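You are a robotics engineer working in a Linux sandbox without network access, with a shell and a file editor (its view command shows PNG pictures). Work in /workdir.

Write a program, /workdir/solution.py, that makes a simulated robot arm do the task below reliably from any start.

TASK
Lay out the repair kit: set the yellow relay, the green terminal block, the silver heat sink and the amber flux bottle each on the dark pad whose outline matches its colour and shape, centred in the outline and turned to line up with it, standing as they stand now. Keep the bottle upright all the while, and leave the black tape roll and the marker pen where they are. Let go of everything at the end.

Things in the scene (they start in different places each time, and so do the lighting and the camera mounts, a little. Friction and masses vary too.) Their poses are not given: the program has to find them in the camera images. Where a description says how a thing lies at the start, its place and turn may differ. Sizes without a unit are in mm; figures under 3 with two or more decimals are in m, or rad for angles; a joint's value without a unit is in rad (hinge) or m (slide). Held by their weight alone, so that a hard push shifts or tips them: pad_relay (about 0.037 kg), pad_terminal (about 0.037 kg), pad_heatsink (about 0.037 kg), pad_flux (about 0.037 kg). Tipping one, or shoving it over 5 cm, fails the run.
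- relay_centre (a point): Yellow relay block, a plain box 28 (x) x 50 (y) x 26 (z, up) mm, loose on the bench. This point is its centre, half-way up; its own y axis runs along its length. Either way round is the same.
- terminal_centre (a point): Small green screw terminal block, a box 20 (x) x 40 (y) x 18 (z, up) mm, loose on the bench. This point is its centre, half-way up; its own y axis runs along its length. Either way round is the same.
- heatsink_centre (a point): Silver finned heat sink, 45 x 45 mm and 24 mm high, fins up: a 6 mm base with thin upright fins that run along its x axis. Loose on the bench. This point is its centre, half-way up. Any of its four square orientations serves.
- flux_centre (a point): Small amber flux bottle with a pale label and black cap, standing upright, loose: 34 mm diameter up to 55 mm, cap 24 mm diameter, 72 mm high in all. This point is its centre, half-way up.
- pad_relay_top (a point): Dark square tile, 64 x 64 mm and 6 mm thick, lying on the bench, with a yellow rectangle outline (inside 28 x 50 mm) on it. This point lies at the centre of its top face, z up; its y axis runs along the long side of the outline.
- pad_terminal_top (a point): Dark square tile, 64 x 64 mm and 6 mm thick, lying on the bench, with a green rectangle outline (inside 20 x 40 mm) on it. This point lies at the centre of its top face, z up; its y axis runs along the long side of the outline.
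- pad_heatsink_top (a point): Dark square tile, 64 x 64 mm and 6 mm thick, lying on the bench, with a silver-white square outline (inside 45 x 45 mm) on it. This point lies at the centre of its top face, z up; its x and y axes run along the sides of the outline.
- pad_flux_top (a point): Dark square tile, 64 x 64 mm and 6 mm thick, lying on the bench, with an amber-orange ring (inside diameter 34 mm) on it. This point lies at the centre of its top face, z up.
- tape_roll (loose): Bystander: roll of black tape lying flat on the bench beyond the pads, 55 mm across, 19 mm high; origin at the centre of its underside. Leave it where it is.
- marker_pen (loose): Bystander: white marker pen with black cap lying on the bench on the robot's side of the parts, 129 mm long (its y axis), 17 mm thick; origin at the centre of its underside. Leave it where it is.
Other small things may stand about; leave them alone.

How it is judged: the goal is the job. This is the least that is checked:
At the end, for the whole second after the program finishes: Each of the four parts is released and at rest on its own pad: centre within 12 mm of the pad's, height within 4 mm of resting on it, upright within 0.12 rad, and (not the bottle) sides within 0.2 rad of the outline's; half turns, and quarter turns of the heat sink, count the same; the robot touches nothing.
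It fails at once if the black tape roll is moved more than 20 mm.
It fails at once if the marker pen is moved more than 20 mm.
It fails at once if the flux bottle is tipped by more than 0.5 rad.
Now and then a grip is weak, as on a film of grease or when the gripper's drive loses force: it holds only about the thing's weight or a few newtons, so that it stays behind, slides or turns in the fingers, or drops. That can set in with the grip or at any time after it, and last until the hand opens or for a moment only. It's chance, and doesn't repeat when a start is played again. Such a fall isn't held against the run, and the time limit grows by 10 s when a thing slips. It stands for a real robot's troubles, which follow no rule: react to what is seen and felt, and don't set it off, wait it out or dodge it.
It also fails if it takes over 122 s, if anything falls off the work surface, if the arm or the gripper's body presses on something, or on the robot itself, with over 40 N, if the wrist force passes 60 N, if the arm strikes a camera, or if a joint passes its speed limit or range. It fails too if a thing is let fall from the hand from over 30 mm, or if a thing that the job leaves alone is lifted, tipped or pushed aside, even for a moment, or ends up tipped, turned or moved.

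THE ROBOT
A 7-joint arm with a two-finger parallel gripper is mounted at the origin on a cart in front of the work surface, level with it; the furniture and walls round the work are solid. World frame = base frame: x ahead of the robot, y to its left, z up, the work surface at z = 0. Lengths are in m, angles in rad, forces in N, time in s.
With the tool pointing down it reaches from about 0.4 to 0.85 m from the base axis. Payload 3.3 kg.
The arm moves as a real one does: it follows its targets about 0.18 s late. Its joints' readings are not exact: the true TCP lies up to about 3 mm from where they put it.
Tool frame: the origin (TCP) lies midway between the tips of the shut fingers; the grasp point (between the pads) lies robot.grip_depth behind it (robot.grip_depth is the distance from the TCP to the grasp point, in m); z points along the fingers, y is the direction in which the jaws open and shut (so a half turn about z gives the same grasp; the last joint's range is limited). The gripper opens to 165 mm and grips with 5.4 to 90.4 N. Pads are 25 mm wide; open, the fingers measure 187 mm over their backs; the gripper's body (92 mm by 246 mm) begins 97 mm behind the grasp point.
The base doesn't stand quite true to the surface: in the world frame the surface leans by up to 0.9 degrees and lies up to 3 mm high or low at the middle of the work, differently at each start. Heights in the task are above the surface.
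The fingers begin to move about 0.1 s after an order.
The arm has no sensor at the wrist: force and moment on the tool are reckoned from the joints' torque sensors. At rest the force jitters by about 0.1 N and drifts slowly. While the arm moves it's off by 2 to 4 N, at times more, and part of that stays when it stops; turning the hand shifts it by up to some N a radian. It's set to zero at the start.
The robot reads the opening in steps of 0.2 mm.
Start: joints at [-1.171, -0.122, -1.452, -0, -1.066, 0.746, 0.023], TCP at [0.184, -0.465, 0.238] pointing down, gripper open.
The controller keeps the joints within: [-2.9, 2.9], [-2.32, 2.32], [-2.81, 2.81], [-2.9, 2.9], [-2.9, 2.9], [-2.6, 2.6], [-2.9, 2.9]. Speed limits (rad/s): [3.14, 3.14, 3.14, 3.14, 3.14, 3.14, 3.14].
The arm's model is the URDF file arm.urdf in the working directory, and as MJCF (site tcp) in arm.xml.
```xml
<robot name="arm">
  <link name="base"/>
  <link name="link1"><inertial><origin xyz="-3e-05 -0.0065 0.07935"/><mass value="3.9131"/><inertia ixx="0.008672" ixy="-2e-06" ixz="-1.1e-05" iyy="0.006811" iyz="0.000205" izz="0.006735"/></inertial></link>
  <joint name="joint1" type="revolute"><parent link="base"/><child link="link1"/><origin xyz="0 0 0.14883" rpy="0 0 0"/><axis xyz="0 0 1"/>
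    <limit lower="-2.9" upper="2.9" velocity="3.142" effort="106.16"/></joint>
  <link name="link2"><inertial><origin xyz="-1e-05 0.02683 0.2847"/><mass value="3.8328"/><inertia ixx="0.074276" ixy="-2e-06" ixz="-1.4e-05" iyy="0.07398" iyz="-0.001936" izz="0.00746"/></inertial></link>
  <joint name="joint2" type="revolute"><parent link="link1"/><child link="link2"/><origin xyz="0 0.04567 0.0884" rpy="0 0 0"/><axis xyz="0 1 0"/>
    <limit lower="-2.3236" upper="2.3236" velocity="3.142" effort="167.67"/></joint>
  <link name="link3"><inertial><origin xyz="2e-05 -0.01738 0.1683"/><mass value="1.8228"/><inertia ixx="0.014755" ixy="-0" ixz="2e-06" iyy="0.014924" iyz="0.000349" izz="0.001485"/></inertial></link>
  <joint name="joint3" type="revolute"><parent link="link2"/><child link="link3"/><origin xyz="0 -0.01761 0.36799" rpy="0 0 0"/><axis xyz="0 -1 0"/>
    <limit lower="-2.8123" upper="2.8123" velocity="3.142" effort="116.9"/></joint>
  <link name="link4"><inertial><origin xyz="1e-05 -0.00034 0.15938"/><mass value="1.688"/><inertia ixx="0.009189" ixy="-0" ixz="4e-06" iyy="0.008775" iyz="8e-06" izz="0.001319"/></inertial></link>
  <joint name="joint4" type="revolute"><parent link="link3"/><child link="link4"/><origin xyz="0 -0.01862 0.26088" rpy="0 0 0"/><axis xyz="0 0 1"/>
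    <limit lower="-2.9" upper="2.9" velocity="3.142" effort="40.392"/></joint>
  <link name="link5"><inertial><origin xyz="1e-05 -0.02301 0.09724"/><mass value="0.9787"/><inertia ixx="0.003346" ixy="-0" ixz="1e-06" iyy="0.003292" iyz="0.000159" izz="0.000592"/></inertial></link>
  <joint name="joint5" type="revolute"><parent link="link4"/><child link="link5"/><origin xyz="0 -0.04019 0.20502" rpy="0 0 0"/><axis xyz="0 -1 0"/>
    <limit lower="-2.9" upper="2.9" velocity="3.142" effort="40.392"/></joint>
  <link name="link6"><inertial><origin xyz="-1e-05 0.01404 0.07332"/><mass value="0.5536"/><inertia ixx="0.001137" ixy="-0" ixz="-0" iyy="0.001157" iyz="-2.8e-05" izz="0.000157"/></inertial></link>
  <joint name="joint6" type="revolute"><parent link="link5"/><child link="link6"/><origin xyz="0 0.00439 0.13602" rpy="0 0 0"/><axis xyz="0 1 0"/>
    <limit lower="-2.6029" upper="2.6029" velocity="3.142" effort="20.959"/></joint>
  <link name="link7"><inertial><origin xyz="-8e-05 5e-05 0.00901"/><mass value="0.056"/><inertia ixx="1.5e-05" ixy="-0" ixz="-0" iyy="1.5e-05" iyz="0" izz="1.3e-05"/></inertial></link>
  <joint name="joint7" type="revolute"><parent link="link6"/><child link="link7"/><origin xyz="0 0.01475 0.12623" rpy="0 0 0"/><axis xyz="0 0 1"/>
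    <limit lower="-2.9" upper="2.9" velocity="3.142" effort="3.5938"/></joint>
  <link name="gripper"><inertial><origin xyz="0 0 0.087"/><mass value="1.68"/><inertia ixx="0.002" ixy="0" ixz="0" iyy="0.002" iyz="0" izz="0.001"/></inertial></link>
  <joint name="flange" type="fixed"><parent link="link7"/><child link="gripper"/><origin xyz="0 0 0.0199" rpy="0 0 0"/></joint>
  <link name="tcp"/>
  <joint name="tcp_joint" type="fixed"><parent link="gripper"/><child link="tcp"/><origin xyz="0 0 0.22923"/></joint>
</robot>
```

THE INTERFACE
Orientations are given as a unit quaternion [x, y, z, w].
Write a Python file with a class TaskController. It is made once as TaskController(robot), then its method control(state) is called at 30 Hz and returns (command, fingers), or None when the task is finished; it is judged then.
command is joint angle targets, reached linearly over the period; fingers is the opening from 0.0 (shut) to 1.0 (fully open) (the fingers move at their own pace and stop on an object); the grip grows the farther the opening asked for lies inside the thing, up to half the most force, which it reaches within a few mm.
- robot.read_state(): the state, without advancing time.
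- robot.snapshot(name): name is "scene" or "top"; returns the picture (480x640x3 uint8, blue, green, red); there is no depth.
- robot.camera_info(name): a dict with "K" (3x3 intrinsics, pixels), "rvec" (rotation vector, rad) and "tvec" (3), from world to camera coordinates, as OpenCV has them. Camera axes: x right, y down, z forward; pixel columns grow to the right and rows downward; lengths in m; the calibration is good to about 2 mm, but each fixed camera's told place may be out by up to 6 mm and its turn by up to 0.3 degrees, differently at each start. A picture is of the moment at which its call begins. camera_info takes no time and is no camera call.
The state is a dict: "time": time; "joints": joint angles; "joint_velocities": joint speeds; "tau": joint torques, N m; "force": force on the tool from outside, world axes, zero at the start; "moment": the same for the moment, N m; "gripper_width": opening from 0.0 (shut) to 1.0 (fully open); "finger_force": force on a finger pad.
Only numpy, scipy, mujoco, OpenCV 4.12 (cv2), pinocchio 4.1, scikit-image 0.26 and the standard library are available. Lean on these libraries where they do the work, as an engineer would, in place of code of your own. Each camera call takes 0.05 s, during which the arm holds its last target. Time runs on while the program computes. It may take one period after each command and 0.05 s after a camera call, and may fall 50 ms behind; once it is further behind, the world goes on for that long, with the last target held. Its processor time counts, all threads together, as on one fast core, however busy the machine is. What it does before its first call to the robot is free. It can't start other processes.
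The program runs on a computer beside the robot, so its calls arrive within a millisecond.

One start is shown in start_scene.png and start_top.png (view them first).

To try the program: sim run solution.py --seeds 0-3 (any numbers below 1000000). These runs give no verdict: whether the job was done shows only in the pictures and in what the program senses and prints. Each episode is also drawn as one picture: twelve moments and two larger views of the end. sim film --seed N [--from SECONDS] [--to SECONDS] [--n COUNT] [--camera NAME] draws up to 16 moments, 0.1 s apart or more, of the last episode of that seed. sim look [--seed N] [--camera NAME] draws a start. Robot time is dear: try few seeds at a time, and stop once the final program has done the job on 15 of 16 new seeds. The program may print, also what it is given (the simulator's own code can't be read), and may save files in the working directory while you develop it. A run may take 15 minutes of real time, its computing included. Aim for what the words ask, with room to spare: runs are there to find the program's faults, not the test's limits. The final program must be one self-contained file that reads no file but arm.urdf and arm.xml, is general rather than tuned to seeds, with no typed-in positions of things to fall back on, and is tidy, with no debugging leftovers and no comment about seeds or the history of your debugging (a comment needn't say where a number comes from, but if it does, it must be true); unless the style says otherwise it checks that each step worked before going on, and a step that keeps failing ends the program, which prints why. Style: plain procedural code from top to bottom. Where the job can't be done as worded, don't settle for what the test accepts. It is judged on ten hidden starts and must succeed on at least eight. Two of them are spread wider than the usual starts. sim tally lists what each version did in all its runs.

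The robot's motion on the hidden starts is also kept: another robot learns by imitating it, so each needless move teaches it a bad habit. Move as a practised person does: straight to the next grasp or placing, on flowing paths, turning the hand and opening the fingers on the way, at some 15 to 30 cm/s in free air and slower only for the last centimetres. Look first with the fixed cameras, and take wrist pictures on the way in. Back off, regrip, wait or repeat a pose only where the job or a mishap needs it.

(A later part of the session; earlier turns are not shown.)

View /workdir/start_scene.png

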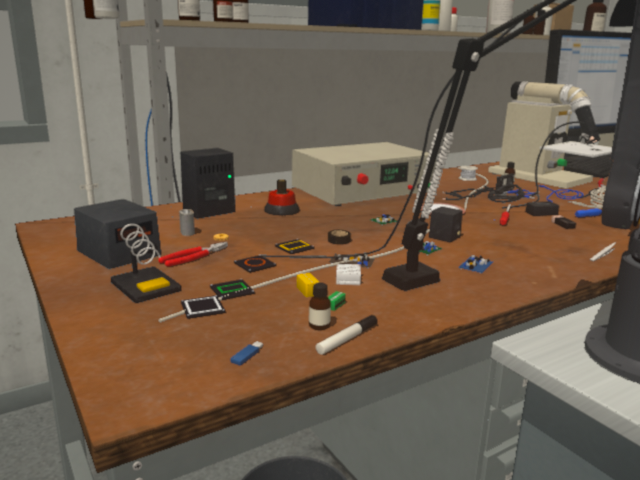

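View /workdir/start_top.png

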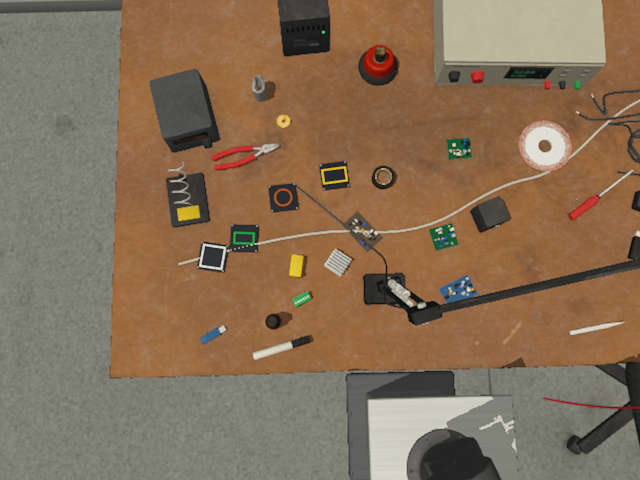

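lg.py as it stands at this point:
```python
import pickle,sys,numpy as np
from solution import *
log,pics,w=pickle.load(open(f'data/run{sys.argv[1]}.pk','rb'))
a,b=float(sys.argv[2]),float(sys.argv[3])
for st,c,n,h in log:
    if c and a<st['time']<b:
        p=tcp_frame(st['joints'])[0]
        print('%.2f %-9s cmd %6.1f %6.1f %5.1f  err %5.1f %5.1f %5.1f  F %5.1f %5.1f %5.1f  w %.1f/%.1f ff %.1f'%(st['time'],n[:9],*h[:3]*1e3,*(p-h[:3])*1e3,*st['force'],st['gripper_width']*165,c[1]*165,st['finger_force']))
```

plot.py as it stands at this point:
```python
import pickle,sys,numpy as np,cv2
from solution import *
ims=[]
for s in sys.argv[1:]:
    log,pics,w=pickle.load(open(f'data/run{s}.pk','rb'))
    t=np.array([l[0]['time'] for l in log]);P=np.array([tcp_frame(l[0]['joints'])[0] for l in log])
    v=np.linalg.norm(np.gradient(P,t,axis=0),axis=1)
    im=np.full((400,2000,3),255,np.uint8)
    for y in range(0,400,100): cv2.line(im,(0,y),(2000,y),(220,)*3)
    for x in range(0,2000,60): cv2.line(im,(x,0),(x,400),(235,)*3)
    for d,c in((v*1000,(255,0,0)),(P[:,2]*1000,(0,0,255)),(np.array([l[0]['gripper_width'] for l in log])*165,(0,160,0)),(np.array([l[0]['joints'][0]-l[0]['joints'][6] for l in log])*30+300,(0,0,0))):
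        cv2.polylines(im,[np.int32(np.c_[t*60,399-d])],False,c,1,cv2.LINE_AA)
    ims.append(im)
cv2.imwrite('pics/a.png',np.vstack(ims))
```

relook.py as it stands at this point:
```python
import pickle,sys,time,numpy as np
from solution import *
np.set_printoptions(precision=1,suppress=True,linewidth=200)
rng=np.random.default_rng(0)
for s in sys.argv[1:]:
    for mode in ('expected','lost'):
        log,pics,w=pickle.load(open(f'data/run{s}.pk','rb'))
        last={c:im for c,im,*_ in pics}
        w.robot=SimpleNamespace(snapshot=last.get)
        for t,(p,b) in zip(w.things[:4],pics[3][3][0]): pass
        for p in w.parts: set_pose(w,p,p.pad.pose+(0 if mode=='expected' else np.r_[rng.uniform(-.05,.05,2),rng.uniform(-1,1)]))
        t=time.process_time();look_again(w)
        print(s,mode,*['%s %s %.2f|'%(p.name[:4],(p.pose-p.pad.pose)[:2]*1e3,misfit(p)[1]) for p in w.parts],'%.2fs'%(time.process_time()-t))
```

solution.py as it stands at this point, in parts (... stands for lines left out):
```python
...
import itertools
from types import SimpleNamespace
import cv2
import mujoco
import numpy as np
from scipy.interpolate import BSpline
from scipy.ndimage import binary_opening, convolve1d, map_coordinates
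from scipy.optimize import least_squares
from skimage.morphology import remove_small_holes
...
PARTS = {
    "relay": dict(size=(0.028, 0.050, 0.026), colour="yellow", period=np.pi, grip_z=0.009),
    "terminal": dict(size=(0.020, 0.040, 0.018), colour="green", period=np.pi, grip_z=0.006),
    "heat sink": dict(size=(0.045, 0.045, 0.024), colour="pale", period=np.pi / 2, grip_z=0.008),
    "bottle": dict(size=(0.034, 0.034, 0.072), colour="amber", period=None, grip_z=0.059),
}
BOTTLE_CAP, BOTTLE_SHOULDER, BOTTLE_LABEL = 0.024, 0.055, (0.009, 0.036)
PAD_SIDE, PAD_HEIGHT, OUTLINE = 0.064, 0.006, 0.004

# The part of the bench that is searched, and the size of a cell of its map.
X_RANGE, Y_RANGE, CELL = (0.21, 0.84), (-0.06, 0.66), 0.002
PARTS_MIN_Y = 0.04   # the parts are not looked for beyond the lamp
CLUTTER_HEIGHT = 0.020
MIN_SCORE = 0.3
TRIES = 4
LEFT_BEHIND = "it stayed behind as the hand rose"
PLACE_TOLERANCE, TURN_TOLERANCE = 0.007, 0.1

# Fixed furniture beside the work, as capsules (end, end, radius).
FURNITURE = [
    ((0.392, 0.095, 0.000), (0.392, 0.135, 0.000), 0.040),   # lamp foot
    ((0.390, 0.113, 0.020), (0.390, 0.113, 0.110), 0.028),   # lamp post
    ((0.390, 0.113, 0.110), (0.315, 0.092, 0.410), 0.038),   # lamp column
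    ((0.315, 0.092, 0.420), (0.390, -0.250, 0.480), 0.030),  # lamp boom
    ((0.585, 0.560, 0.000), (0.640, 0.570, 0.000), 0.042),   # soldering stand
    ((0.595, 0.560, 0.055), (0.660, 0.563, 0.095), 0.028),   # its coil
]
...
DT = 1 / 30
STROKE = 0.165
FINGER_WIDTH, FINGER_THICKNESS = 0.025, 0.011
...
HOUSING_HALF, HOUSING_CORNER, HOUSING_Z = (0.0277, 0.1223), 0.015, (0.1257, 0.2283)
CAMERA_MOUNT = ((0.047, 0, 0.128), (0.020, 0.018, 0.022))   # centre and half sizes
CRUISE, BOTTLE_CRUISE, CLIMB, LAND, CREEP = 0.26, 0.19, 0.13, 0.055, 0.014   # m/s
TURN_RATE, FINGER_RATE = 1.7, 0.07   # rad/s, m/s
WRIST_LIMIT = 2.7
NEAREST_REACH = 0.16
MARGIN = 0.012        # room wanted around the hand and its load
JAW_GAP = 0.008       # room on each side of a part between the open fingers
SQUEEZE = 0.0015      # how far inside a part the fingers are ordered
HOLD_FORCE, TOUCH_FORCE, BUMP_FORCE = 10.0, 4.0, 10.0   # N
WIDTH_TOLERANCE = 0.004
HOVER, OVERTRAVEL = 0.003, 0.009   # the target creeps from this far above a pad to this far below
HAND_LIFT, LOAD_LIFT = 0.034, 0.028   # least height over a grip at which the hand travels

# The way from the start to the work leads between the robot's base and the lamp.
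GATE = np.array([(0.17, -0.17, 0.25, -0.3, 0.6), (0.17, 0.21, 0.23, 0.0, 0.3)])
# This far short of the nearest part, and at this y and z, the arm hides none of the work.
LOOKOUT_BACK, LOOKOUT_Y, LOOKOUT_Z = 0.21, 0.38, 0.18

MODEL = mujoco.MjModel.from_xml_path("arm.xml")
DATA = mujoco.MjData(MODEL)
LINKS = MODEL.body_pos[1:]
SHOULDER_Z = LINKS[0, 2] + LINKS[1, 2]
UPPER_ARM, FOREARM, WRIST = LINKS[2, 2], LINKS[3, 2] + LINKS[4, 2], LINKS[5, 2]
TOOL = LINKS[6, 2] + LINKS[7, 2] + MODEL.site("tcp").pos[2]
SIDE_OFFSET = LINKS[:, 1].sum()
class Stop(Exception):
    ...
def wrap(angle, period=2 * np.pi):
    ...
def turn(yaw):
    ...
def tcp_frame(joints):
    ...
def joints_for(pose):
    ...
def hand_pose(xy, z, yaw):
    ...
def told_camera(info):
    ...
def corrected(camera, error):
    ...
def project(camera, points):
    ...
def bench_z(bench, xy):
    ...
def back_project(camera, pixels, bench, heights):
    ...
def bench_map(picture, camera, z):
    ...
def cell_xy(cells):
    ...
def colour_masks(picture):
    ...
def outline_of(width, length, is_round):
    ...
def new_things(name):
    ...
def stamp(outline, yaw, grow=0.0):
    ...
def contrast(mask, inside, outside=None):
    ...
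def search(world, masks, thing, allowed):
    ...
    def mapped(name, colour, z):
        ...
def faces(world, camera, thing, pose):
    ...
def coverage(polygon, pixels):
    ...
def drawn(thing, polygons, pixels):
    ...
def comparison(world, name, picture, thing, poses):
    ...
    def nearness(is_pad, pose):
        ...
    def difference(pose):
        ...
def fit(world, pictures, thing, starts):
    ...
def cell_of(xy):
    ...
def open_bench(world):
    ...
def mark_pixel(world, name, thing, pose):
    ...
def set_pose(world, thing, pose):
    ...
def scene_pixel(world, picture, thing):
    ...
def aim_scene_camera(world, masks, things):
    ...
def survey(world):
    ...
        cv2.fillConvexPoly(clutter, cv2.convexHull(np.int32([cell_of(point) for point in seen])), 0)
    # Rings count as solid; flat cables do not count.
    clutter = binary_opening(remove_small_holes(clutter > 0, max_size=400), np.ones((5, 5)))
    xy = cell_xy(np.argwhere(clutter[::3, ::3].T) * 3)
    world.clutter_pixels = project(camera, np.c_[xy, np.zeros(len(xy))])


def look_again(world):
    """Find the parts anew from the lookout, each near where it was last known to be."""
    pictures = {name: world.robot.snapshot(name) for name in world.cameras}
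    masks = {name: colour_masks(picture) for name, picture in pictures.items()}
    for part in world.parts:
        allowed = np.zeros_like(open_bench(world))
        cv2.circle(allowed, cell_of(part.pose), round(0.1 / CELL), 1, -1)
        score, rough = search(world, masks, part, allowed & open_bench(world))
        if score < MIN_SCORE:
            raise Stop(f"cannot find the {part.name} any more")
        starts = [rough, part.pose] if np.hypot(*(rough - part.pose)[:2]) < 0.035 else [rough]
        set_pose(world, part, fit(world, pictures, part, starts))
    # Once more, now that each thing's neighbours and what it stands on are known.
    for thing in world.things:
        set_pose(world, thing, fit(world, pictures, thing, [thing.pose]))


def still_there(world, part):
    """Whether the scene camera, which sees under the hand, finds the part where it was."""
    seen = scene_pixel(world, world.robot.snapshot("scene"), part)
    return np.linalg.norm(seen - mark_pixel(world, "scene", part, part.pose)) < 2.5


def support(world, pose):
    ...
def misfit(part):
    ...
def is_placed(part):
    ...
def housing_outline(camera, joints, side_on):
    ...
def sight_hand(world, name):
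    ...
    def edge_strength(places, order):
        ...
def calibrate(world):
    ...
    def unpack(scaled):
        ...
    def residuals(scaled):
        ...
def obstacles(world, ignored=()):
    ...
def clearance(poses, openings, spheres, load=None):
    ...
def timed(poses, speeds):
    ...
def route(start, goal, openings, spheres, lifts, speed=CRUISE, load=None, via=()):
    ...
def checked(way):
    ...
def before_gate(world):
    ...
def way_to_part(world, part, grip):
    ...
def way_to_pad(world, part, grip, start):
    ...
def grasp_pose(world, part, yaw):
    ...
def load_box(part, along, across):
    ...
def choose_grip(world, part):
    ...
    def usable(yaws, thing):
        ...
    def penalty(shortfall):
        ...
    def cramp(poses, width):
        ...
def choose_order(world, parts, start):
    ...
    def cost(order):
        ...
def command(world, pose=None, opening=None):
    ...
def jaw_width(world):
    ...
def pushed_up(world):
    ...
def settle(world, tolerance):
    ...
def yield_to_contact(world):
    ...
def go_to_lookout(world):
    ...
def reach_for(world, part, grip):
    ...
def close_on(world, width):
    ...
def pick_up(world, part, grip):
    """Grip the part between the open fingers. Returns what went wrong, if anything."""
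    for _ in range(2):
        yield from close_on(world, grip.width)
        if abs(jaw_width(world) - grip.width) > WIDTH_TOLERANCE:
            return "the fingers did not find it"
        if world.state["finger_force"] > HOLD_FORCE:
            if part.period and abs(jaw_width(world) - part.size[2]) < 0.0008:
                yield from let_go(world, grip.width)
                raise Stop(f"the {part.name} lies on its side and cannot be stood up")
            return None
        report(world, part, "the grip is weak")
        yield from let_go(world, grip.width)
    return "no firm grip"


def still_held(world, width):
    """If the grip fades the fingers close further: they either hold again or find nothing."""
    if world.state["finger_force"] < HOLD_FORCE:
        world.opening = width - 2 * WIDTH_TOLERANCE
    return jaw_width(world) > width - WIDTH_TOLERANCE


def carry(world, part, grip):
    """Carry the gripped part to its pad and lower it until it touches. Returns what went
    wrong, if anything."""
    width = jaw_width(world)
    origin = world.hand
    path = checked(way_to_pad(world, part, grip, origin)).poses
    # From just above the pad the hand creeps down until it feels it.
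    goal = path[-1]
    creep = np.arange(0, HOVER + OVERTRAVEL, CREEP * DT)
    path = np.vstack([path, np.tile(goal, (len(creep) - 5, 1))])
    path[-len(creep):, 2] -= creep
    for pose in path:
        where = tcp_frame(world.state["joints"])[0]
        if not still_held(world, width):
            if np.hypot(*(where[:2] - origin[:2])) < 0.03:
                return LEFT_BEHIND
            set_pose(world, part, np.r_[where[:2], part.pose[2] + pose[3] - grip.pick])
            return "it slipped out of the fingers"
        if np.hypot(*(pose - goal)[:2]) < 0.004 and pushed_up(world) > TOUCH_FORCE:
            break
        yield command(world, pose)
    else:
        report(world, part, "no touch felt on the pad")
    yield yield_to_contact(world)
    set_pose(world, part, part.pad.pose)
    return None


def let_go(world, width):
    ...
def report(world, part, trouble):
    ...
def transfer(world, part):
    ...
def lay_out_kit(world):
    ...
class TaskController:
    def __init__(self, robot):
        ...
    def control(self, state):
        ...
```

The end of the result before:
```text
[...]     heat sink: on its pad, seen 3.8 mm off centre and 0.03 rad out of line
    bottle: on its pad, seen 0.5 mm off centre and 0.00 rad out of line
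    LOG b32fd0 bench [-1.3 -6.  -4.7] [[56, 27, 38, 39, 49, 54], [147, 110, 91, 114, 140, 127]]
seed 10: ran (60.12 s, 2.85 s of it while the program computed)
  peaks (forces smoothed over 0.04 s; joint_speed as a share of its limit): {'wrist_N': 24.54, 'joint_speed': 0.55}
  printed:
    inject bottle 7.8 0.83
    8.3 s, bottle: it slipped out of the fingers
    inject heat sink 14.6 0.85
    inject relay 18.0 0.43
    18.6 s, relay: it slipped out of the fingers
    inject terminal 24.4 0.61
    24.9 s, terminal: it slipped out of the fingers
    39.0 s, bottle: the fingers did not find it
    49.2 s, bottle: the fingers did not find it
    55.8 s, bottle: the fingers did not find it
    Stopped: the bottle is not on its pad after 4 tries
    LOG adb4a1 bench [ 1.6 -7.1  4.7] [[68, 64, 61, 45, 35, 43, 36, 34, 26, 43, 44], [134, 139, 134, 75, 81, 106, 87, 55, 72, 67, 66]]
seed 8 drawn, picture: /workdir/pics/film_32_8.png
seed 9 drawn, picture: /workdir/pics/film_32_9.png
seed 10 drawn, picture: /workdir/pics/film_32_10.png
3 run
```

```bash
cd /workdir; cat > looks.py <<'E'
import pickle,sys,numpy as np,cv2
from solution import *
log,pics,w=pickle.load(open(f'data/run{sys.argv[1]}.pk','rb'))
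T=[];S=[]
for i,(c,im,st,(P,E,b)) in enumerate(pics[2:-1],2):
    if c=='top' and pics[i+1][0]=='scene' and pics[i+1][2]['time']-st['time']<.06:
        if i+2<len(pics):
            for t,(q,bb) in zip(w.things,pics[i+2][3][0]): t.pose,t.base=q,bb
        for name,img,L,(x,y,W,H) in(('top',im,T,(190,150,200,200)),('scene',pics[i+1][1],S,(190,200,200,150))):
            v=cv2.resize(img[y:y+H,x:x+W],None,fx=3,fy=3,interpolation=cv2.INTER_CUBIC)
            for t in w.parts: cv2.polylines(v,[np.int32((cv2.convexHull(faces(w,w.cameras[name],t,t.pose)[-1].astype(np.float32))-(x,y)+.5)*3*16-8)],True,(255,0,255),1,cv2.LINE_AA,4)
            cv2.putText(v,'%.1f'%st['time'],(5,20),0,.7,(255,255,255),2);L.append(v)
cv2.imwrite('pics/a.png',np.vstack([np.hstack(T[:4]),np.hstack(S[:4])]))
E
python3 looks.py 10; sim film --seed 10 --from 7.6 --to 9.1 --n 16
```

View /workdir/pics/a.png

```text
picture: /workdir/pics/part_1_10.png
```

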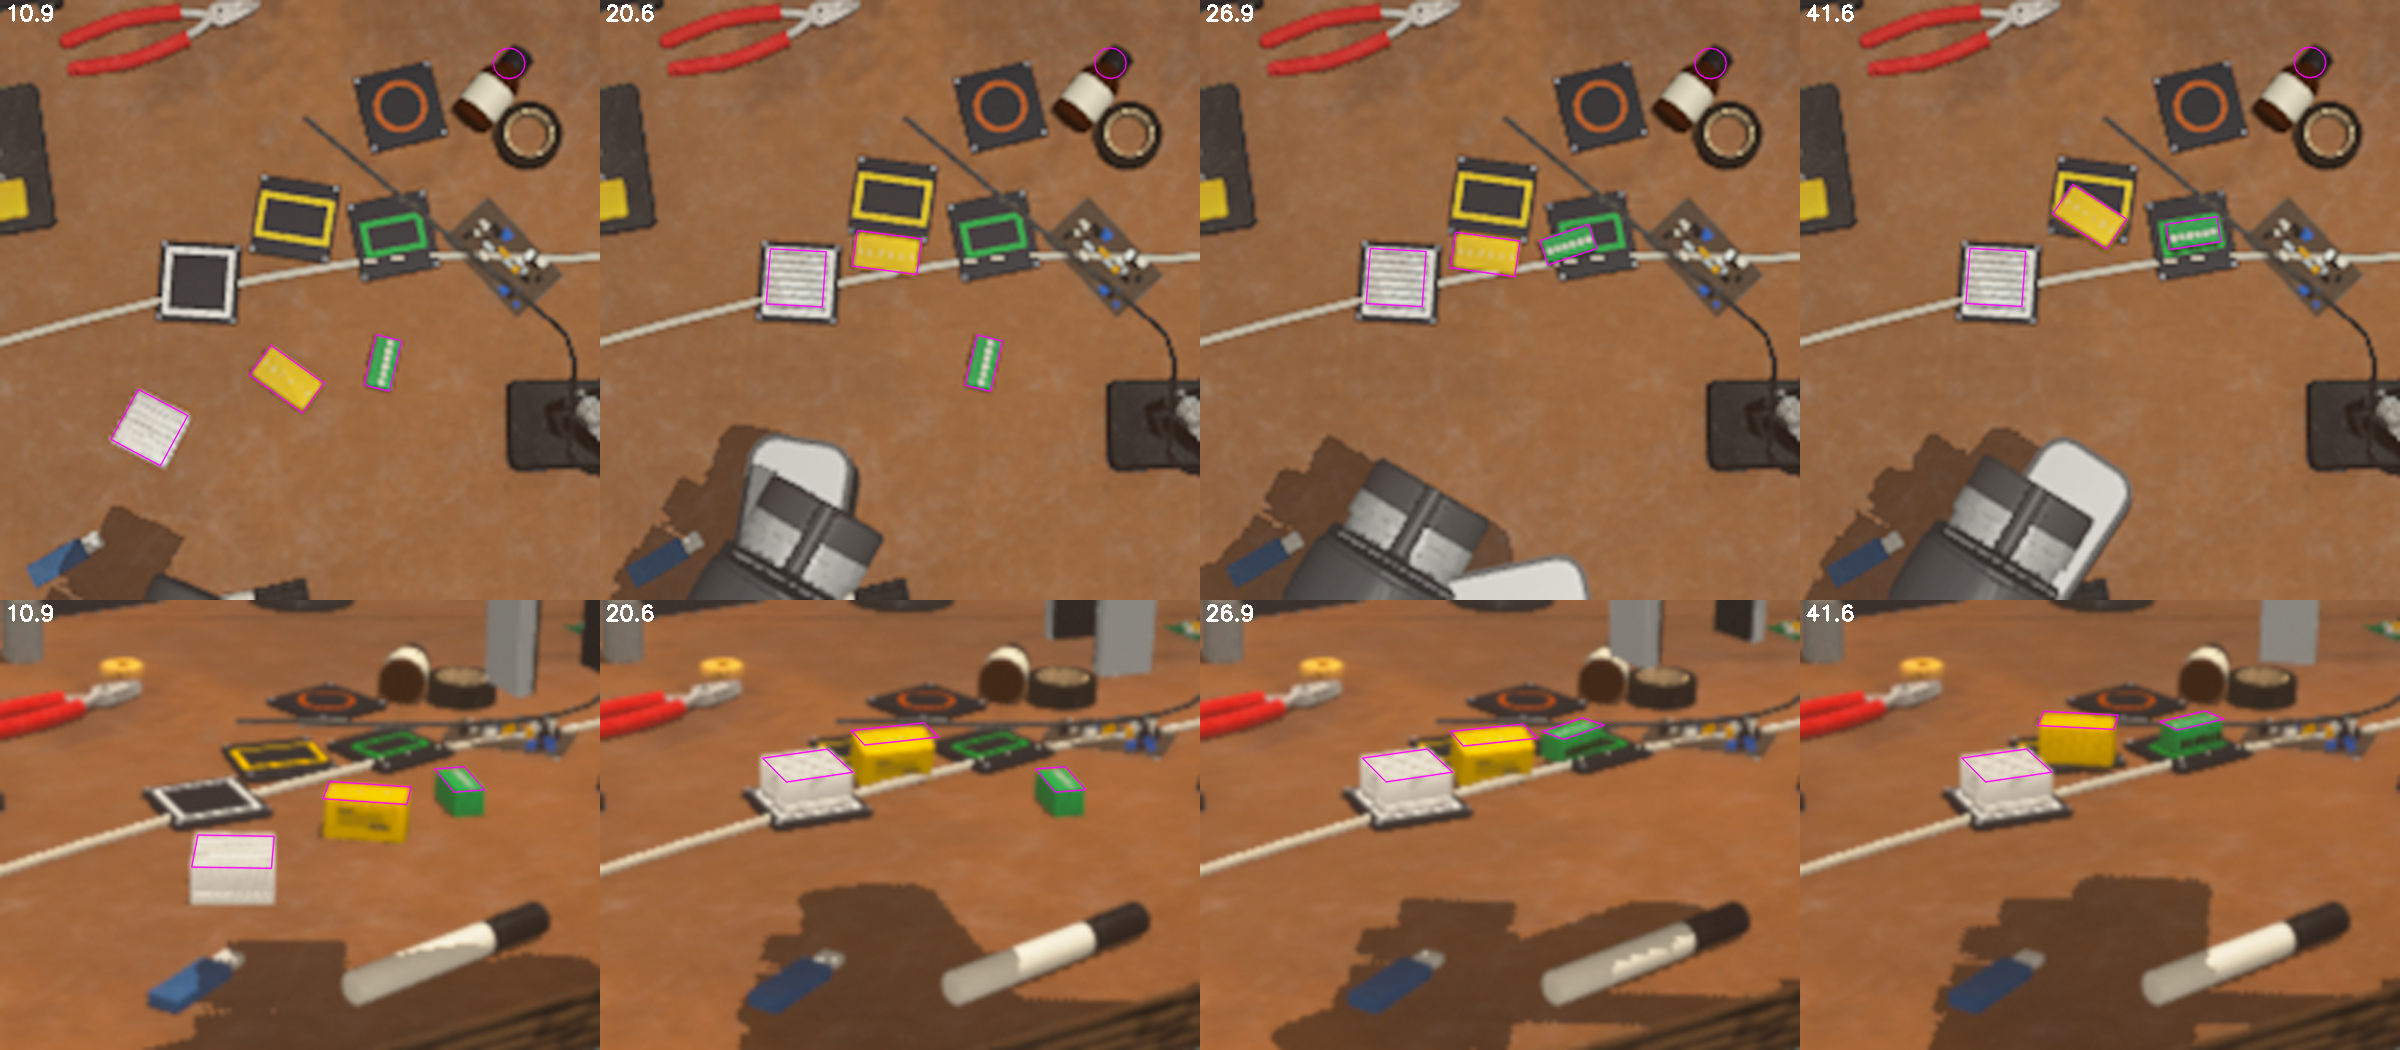

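```bash
cd /workdir; python3 lg.py 10 7.7 8.6; python3 -c "
import cv2;im=cv2.imread('pics/part_1_10.png');print(im.shape);h,w=im.shape[0]//4,im.shape[1]//4
import numpy as np
T=[cv2.resize(im[r*h:(r+1)*h,c*w:(c+1)*w][int(h*.3):int(h*.6),int(w*.38):int(w*.66)],None,fx=5,fy=5,interpolation=cv2.INTER_CUBIC) for r in range(4) for c in range(4)]
cv2.imwrite('pics/b.png',np.vstack([np.hstack(T[i:i+4]) for i in (0,4,8)]))"
```

View /workdir/pics/b.png

```text
7.73 carry     cmd  624.2  246.2  90.6  err -36.1  13.8   3.0  F   0.6  -2.1   0.5  w 22.9/21.7 ff 45.2
7.77 carry     cmd  629.3  244.3  89.7  err -35.2  13.5   3.5  F  -0.4  -2.0  -1.2  w 22.9/21.7 ff 45.2
7.80 carry     cmd  633.8  242.6  88.6  err -33.8  13.0   4.2  F  -0.3  -1.1  -2.1  w 22.9/21.7 ff 45.2
7.83 carry     cmd  637.6  241.2  87.1  err -31.7  12.2   5.2  F  -0.3  -2.0  -0.3  w 22.9/21.7 ff 45.2
7.87 carry     cmd  640.5  240.1  85.4  err -28.9  11.1   6.3  F  -0.5  -3.2  -0.0  w 22.9/21.7 ff 45.2
7.90 carry     cmd  642.6  239.3  83.5  err -25.4   9.8   7.6  F  -0.7  -1.3   0.1  w 24.5/15.2 ff 0.0
7.93 carry     cmd  643.9  238.8  81.5  err -21.3   8.4   8.8  F  -0.1  -1.1   1.2  w 25.4/15.2 ff 0.0
7.97 carry     cmd  644.7  238.5  79.4  err -16.7   6.8   9.9  F  -0.3  -2.6   0.9  w 25.8/15.2 ff 0.0
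8.00 carry     cmd  645.0  238.4  77.5  err -11.9   5.1  10.6  F   0.7  -2.1   0.0  w 24.0/15.2 ff 0.0
8.03 carry     cmd  645.2  238.4  75.7  err  -8.1   3.0  11.0  F   0.7  -1.5   0.8  w 20.1/15.2 ff 0.0
8.07 let_go    cmd  645.2  238.4  75.7  err  -5.3   0.7   9.4  F   0.7  -4.3   1.1  w 17.7/40.0 ff 0.0
8.10 let_go    cmd  645.2  238.4  75.7  err  -3.5  -0.1   7.6  F  -0.6  -0.8  -0.5  w 16.5/40.0 ff 0.0
8.13 let_go    cmd  645.2  238.4  75.7  err  -2.3  -0.7   5.7  F   0.0  -0.8  -0.4  w 15.8/40.0 ff 0.0
8.17 let_go    cmd  645.2  238.4  75.7  err  -1.5  -1.0   4.2  F   0.4  -0.7   1.6  w 15.5/40.0 ff 0.6
8.20 let_go    cmd  645.2  238.4  75.7  err  -1.2  -1.3   3.5  F   1.3  -2.0   4.4  w 18.6/40.0 ff 1.8
8.23 let_go    cmd  645.2  238.4  75.7  err  -1.3  -1.5   3.1  F  -1.5  -2.1   3.8  w 24.5/40.0 ff 1.1
8.27 let_go    cmd  645.2  238.4  75.7  err  -0.8  -1.3   2.7  F   1.0  -1.1   1.5  w 31.5/40.0 ff 0.5
8.30 go_to_loo cmd  645.2  238.4  75.7  err  -0.3  -1.0   2.3  F   1.1  -1.9   2.4  w 35.8/40.0 ff 0.4
8.33 go_to_loo cmd  645.2  238.4  75.9  err   0.1  -0.6   2.0  F   0.5  -1.9   2.5  w 38.0/40.0 ff 0.4
8.37 go_to_loo cmd  645.2  238.4  76.3  err   0.4  -0.3   1.5  F   0.8  -1.8   2.9  w 38.9/40.0 ff 0.5
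8.40 go_to_loo cmd  645.2  238.4  77.0  err   0.5   0.1   0.7  F   0.8  -1.9   2.6  w 39.5/40.0 ff 0.7
8.43 go_to_loo cmd  645.2  238.4  78.3  err   0.5   0.4  -0.6  F   0.9  -2.0   3.5  w 39.7/40.0 ff 0.7
8.47 go_to_loo cmd  645.2  238.4  80.2  err   0.4   0.7  -2.5  F   0.4  -1.5   2.9  w 39.8/40.0 ff 0.7
8.50 go_to_loo cmd  645.2  238.4  82.6  err   0.2   1.1  -5.0  F  -0.1  -2.1   2.3  w 40.0/40.0 ff 0.7
8.53 go_to_loo cmd  645.2  238.4  85.7  err   0.1   1.5  -8.1  F  -0.6  -2.1   2.5  w 40.0/40.0 ff 0.6
8.57 go_to_loo cmd  645.1  238.4  89.2  err  -0.2   1.8 -11.7  F   0.2  -2.3   1.9  w 40.0/40.0 ff 0.6
(900, 1200, 3)
```

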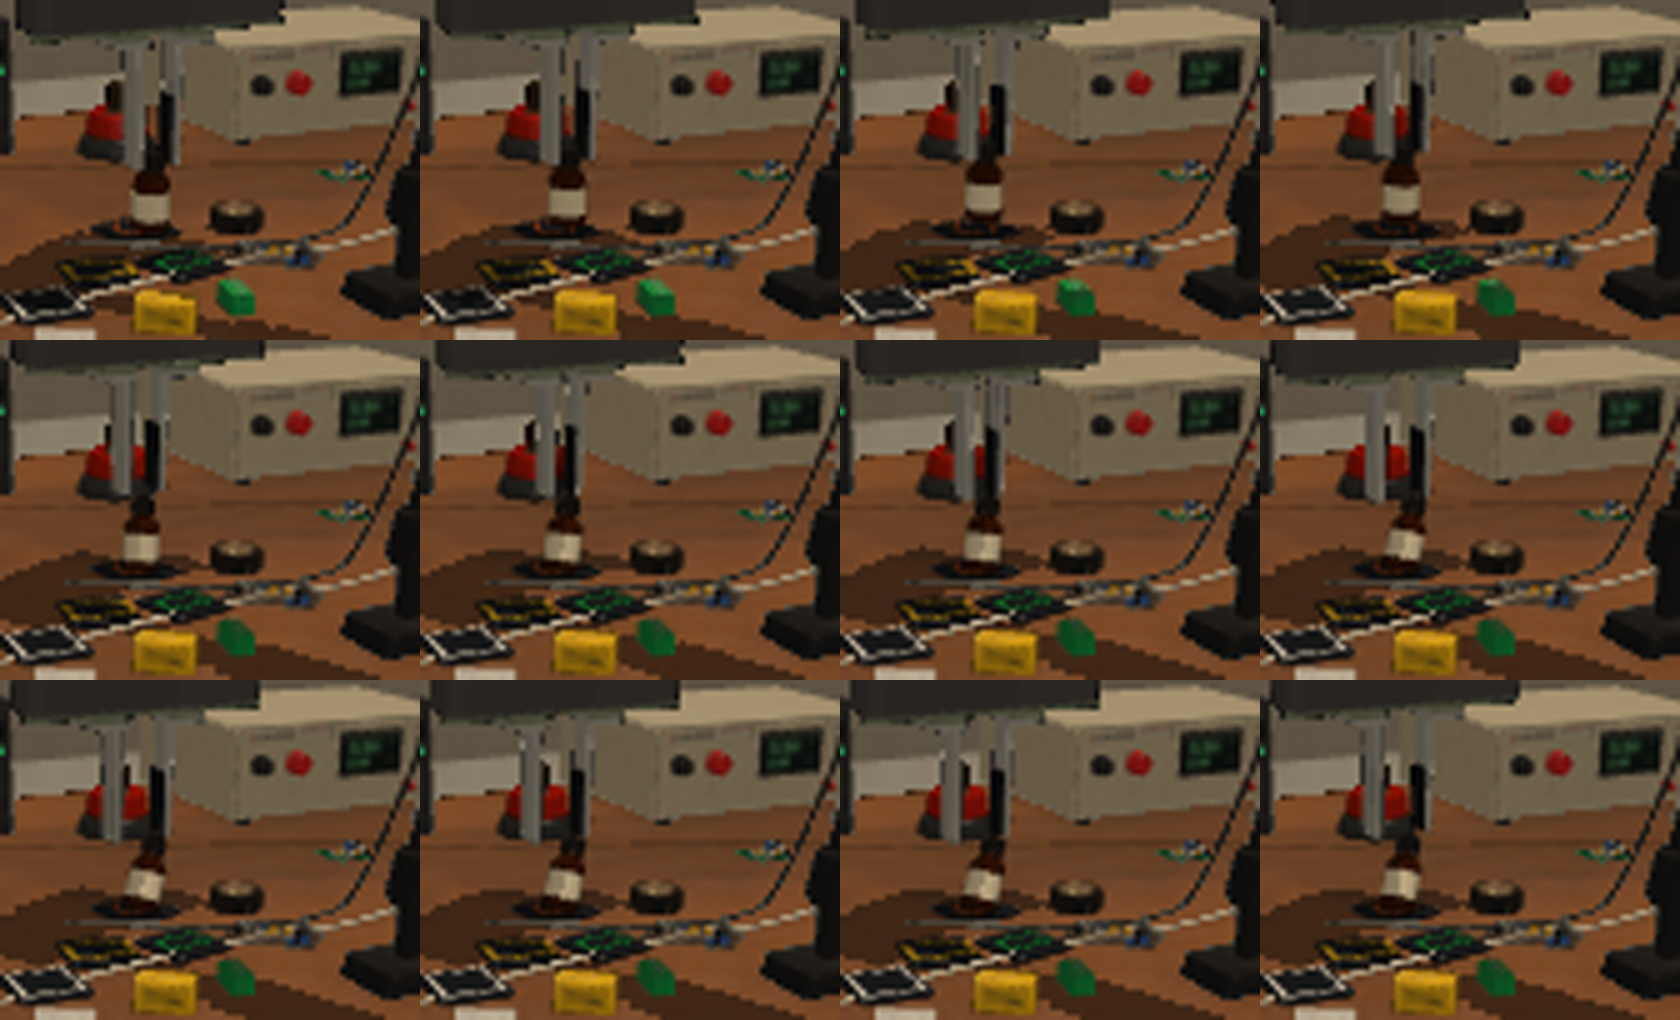

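```bash
cd /workdir; python3 - <<'E'
s=open('solution.py').read()
def rep(a,b):
    global s
    assert s.count(a)==1,(s.count(a),a)
    s=s.replace(a,b)
a=s.index('def look_again'); b=s.index('def still_there')
s=s[:a]+'''def look_again(world):
    """Find everything anew from the lookout, each thing near where it was last known to be:
    a part may have been dropped, and may have shoved a pad."""
    pictures = {name: world.robot.snapshot(name) for name in world.cameras}
    masks = {name: colour_masks(picture) for name, picture in pictures.items()}
    free = open_bench(world)
    for thing in reversed(world.things):
        near = cv2.circle(np.zeros_like(free), cell_of(thing.pose), round((0.035 if thing.is_pad else 0.12) / CELL), 1, -1)
        score, rough = search(world, masks, thing, near if thing.is_pad else near & free)
        if score < MIN_SCORE and not thing.is_pad:
            raise Stop(f"cannot see the {thing.name} standing any more")
        starts = [rough, thing.pose] if np.hypot(*(rough - thing.pose)[:2]) < 0.04 else [rough]
        set_pose(world, thing, fit(world, pictures, thing, starts))
    # Once more, now that each part's neighbours and what it stands on are known.
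    for part in world.parts:
        set_pose(world, part, fit(world, pictures, part, [part.pose]))


'''+s[b:]
rep("= 0.007, 0.1","= 0.005, 0.1");rep("0.21, 0.38, 0.18","0.21, 0.38, 0.235")
a=s.index('def still_held'); b=s.index('def carry')
s=s[:a]+s[b:]
a=s.index('    for pose in path:\n        where'); b=s.index("        if np.hypot(*(pose - goal)")
s=s[:a]+'''    untouched = 0
    for pose in path:
        where = tcp_frame(world.state["joints"])[0]
        force = world.state["finger_force"]
        # If the grip fades the fingers close further: they either hold again or find nothing.
        # While they feel nothing the hand sinks no lower, as the part may be standing under it.
        if force < HOLD_FORCE:
            world.opening = width - 2 * WIDTH_TOLERANCE
        untouched = untouched + 1 if force < EMPTY_FORCE else 0
        if 0 < untouched < 9:
            pose[2] = max(pose[2], where[2] + 0.002)
        if jaw_width(world) < width - WIDTH_TOLERANCE:
            yield command(world, pose)
            if np.hypot(*(where[:2] - origin[:2])) < 0.03 < np.hypot(*(where[:2] - goal[:2])):
                return LEFT_BEHIND
            set_pose(world, part, np.r_[where[:2], part.pose[2] + pose[3] - grip.pick])
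            return DROPPED
'''+s[b:]
rep("    goal = path[-1]\n","    goal = path[-1].copy()\n")
rep('''        yield from let_go(world, grip.width)
        if not trouble:''','''        # Over a dropped part the fingers stay as they are until the hand has risen.
        if trouble != DROPPED:
            yield from let_go(world, grip.width)
        if not trouble:''')
rep('LEFT_BEHIND = "it stayed behind as the hand rose"','LEFT_BEHIND, DROPPED = "it stayed behind as the hand rose", "it slipped out of the fingers"')
rep("HOLD_FORCE, TOUCH_FORCE, BUMP_FORCE = 10.0, 4.0, 10.0   # N","HOLD_FORCE, EMPTY_FORCE = 10.0, 1.0   # N on a finger\nTOUCH_FORCE, BUMP_FORCE = 4.0, 10.0   # N on the tool")
open('solution.py','w').write(s)
E
cat > relook2.py <<'E'
import pickle,sys,time,numpy as np,cv2
import solution
from solution import *
np.set_printoptions(precision=1,suppress=True,linewidth=200)
T=[]
S0=solution.search
def S1(w,m,t,a):
    r=S0(w,m,t,a); print('%s %.2f'%(t.name[:3]+'P'*t.is_pad,r[0]),end=' '); return r
solution.search=S1
for s in sys.argv[1:]:
  log,pics,w0=pickle.load(open(f'data/run{s}.pk','rb'))
  for i,(c,im,st,(P,E,b)) in enumerate(pics[2:-1],2):
    if c=='top' and pics[i+1][0]=='scene' and pics[i+1][2]['time']-st['time']<.06:
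        w=__import__('copy').deepcopy(w0)
        w.things=[]
        for n,(q,bb),k in zip(list(PARTS)*2,P,range(8)):
            if k<4: pt,pd=new_things(n); w.parts[k]=pt; w.things.append(pd); t=pd
            else: t=w.parts[k-4]; w.things.append(t)
            t.pose,t.base=q,bb
        w.robot=SimpleNamespace(snapshot={'top':im,'scene':pics[i+1][1]}.get);t0=time.process_time()
        try: look_again(w)
        except Stop as e: print(e)
        print('|',s,round(st['time']),np.array([misfit(p)[0] for p in w.parts])*1e3,'%.2fs'%(time.process_time()-t0))
        x,y=190,150;v=cv2.resize(im[y:y+150,x:x+170],None,fx=3,fy=3,interpolation=cv2.INTER_CUBIC)
        for t in w.things: cv2.polylines(v,[np.int32((cv2.convexHull(faces(w,w.cameras['top'],t,t.pose)[0 if t.is_pad else -1].astype(np.float32))-(x,y)+.5)*3*16-8)],True,(255,255*t.is_pad,255*(not t.is_pad)),1,cv2.LINE_AA,4)
        T.append(v)
T=T[-12:];T+=[T[0]*0]*(-len(T)%4)
cv2.imwrite('pics/a.png',np.vstack([np.hstack(T[i:i+4]) for i in range(0,len(T),4)]))
E
OMP_NUM_THREADS=1 python3 relook2.py 0 1 2 3 4 5 6 7 8 9 10
```

View /workdir/pics/a.png

```text
bot 0.81 hea 0.81 ter 0.70 rel 0.98 botP 0.74 heaP 0.14 terP 0.83 relP 0.73 | 0 14 [145.4  76.1   1.2 115.5] 0.74s
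bot 0.73 hea 0.82 ter 0.65 rel 0.90 botP 0.45 heaP 0.14 terP 0.55 relP 0.21 | 0 29 [1.  1.5 1.3 2.2] 0.71s
bot 0.72 hea 0.90 ter 0.70 rel 0.79 botP 0.47 heaP 0.23 terP 0.56 relP 0.27 | 1 25 [3.8 1.  3.  2.7] 0.70s
bot 0.73 hea 0.79 ter 0.68 rel 0.92 botP 0.54 heaP 0.14 terP 0.51 relP 0.21 | 2 24 [0.6 1.  1.1 4.4] 0.91s
bot 0.71 hea 0.79 ter 0.68 rel 0.92 botP 0.35 heaP 0.14 terP 0.51 relP 0.21 | 2 30 [0.7 0.9 1.1 4.1] 1.03s
bot 0.71 hea 0.79 ter 0.68 rel 0.92 botP 0.35 heaP 0.14 terP 0.51 relP 0.21 | 2 35 [0.8 0.9 1.1 4.1] 1.10s
bot 0.71 hea 0.79 ter 0.68 rel 0.92 botP 0.35 heaP 0.14 terP 0.51 relP 0.21 | 2 39 [ 1.5  1.3  1.1 36.4] 1.21s
bot 0.74 hea 0.84 ter 0.68 rel 0.82 botP 0.50 heaP 0.13 terP 0.50 relP 0.27 | 3 22 [1.6 1.3 0.2 1.9] 0.75s
bot 0.73 hea 0.89 ter 0.72 rel 0.88 botP 0.50 heaP 0.14 terP 0.48 relP 0.23 | 4 25 [1.9 1.1 3.1 2. ] 0.75s
bot 0.76 hea 0.90 ter 0.69 rel 0.84 botP 0.44 heaP 0.15 terP 0.49 relP 0.18 | 5 24 [2.  0.2 5.5 2.4] 0.66s
bot 0.76 hea 0.90 ter 0.69 rel 0.84 botP 0.43 heaP 0.15 terP 0.49 relP 0.18 | 5 31 [2.  0.2 6.1 2.4] 0.66s
bot 0.76 hea 0.90 ter 0.69 rel 0.84 botP 0.44 heaP 0.15 terP 0.49 relP 0.19 | 5 38 [2.  0.2 5.5 2.4] 0.66s
bot 0.70 hea 0.77 ter 0.68 rel 0.94 botP 0.46 heaP 0.14 terP 0.55 relP 0.23 | 6 25 [1.4 0.6 2.5 4.6] 0.70s
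bot 0.74 hea 0.77 ter 0.66 rel 0.88 botP 0.53 heaP 0.15 terP 0.62 relP 0.27 | 7 25 [1.  0.9 2.  1.7] 0.71s
bot 0.84 hea 1.00 ter 0.67 rel 0.98 botP 0.80 heaP 0.66 terP 0.72 relP 0.69 | 8 9 [ 98.7  24.6 397.  307.9] 0.59s
bot 0.83 hea 0.67 ter 0.73 rel 0.83 botP 0.80 heaP 0.12 terP 0.59 relP 0.21 | 8 28 [  2.3   0.4   1.2 263.9] 0.76s
bot 0.75 hea 0.69 ter 0.73 rel 0.83 botP 0.52 heaP 0.14 terP 0.59 relP 0.21 | 8 35 [2.3 0.6 1.8 1.3] 0.71s
bot 0.82 hea 0.92 ter 0.73 rel 0.97 botP 0.79 heaP 0.74 terP 0.77 relP 0.68 | 9 9 [ 94.6 265.6 231.7 247.9] 0.68s
bot 0.76 hea 0.55 ter 0.56 rel 0.85 botP 0.52 heaP 0.19 terP 0.40 relP 0.23 | 9 31 [0.2 5.9 3.8 0.5] 0.66s
bot 0.72 hea 0.98 ter 0.67 rel 0.98 botP 0.80 heaP 0.72 terP 0.73 relP 0.68 | 10 11 [128.6 102.1 119.5  84.4] 0.62s
bot 0.72 hea 0.81 ter 0.67 rel 0.85 botP 0.80 heaP 0.14 terP 0.73 relP 0.62 | 10 21 [ 46.5 102.1   0.2  84.6] 0.67s
bot 0.50 hea 0.81 ter 0.64 rel 0.85 botP 0.80 heaP 0.14 terP 0.55 relP 0.62 | 10 27 [48.3 21.   0.2 84.9] 0.76s
bot 0.72 hea 0.81 ter 0.65 rel 0.82 botP 0.80 heaP 0.14 terP 0.52 relP 0.33 | 10 42 [19.   2.1  0.2 84.7] 0.75s
bot 0.72 hea 0.81 ter 0.65 rel 0.89 botP 0.80 heaP 0.14 terP 0.52 relP 0.16 | 10 52 [ 2.   2.1  0.2 84.7] 0.62s
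bot 0.72 hea 0.81 ter 0.65 rel 0.89 botP 0.79 heaP 0.14 terP 0.52 relP 0.16 | 10 58 [ 2.   2.   0.2 84.8] 0.60s
```

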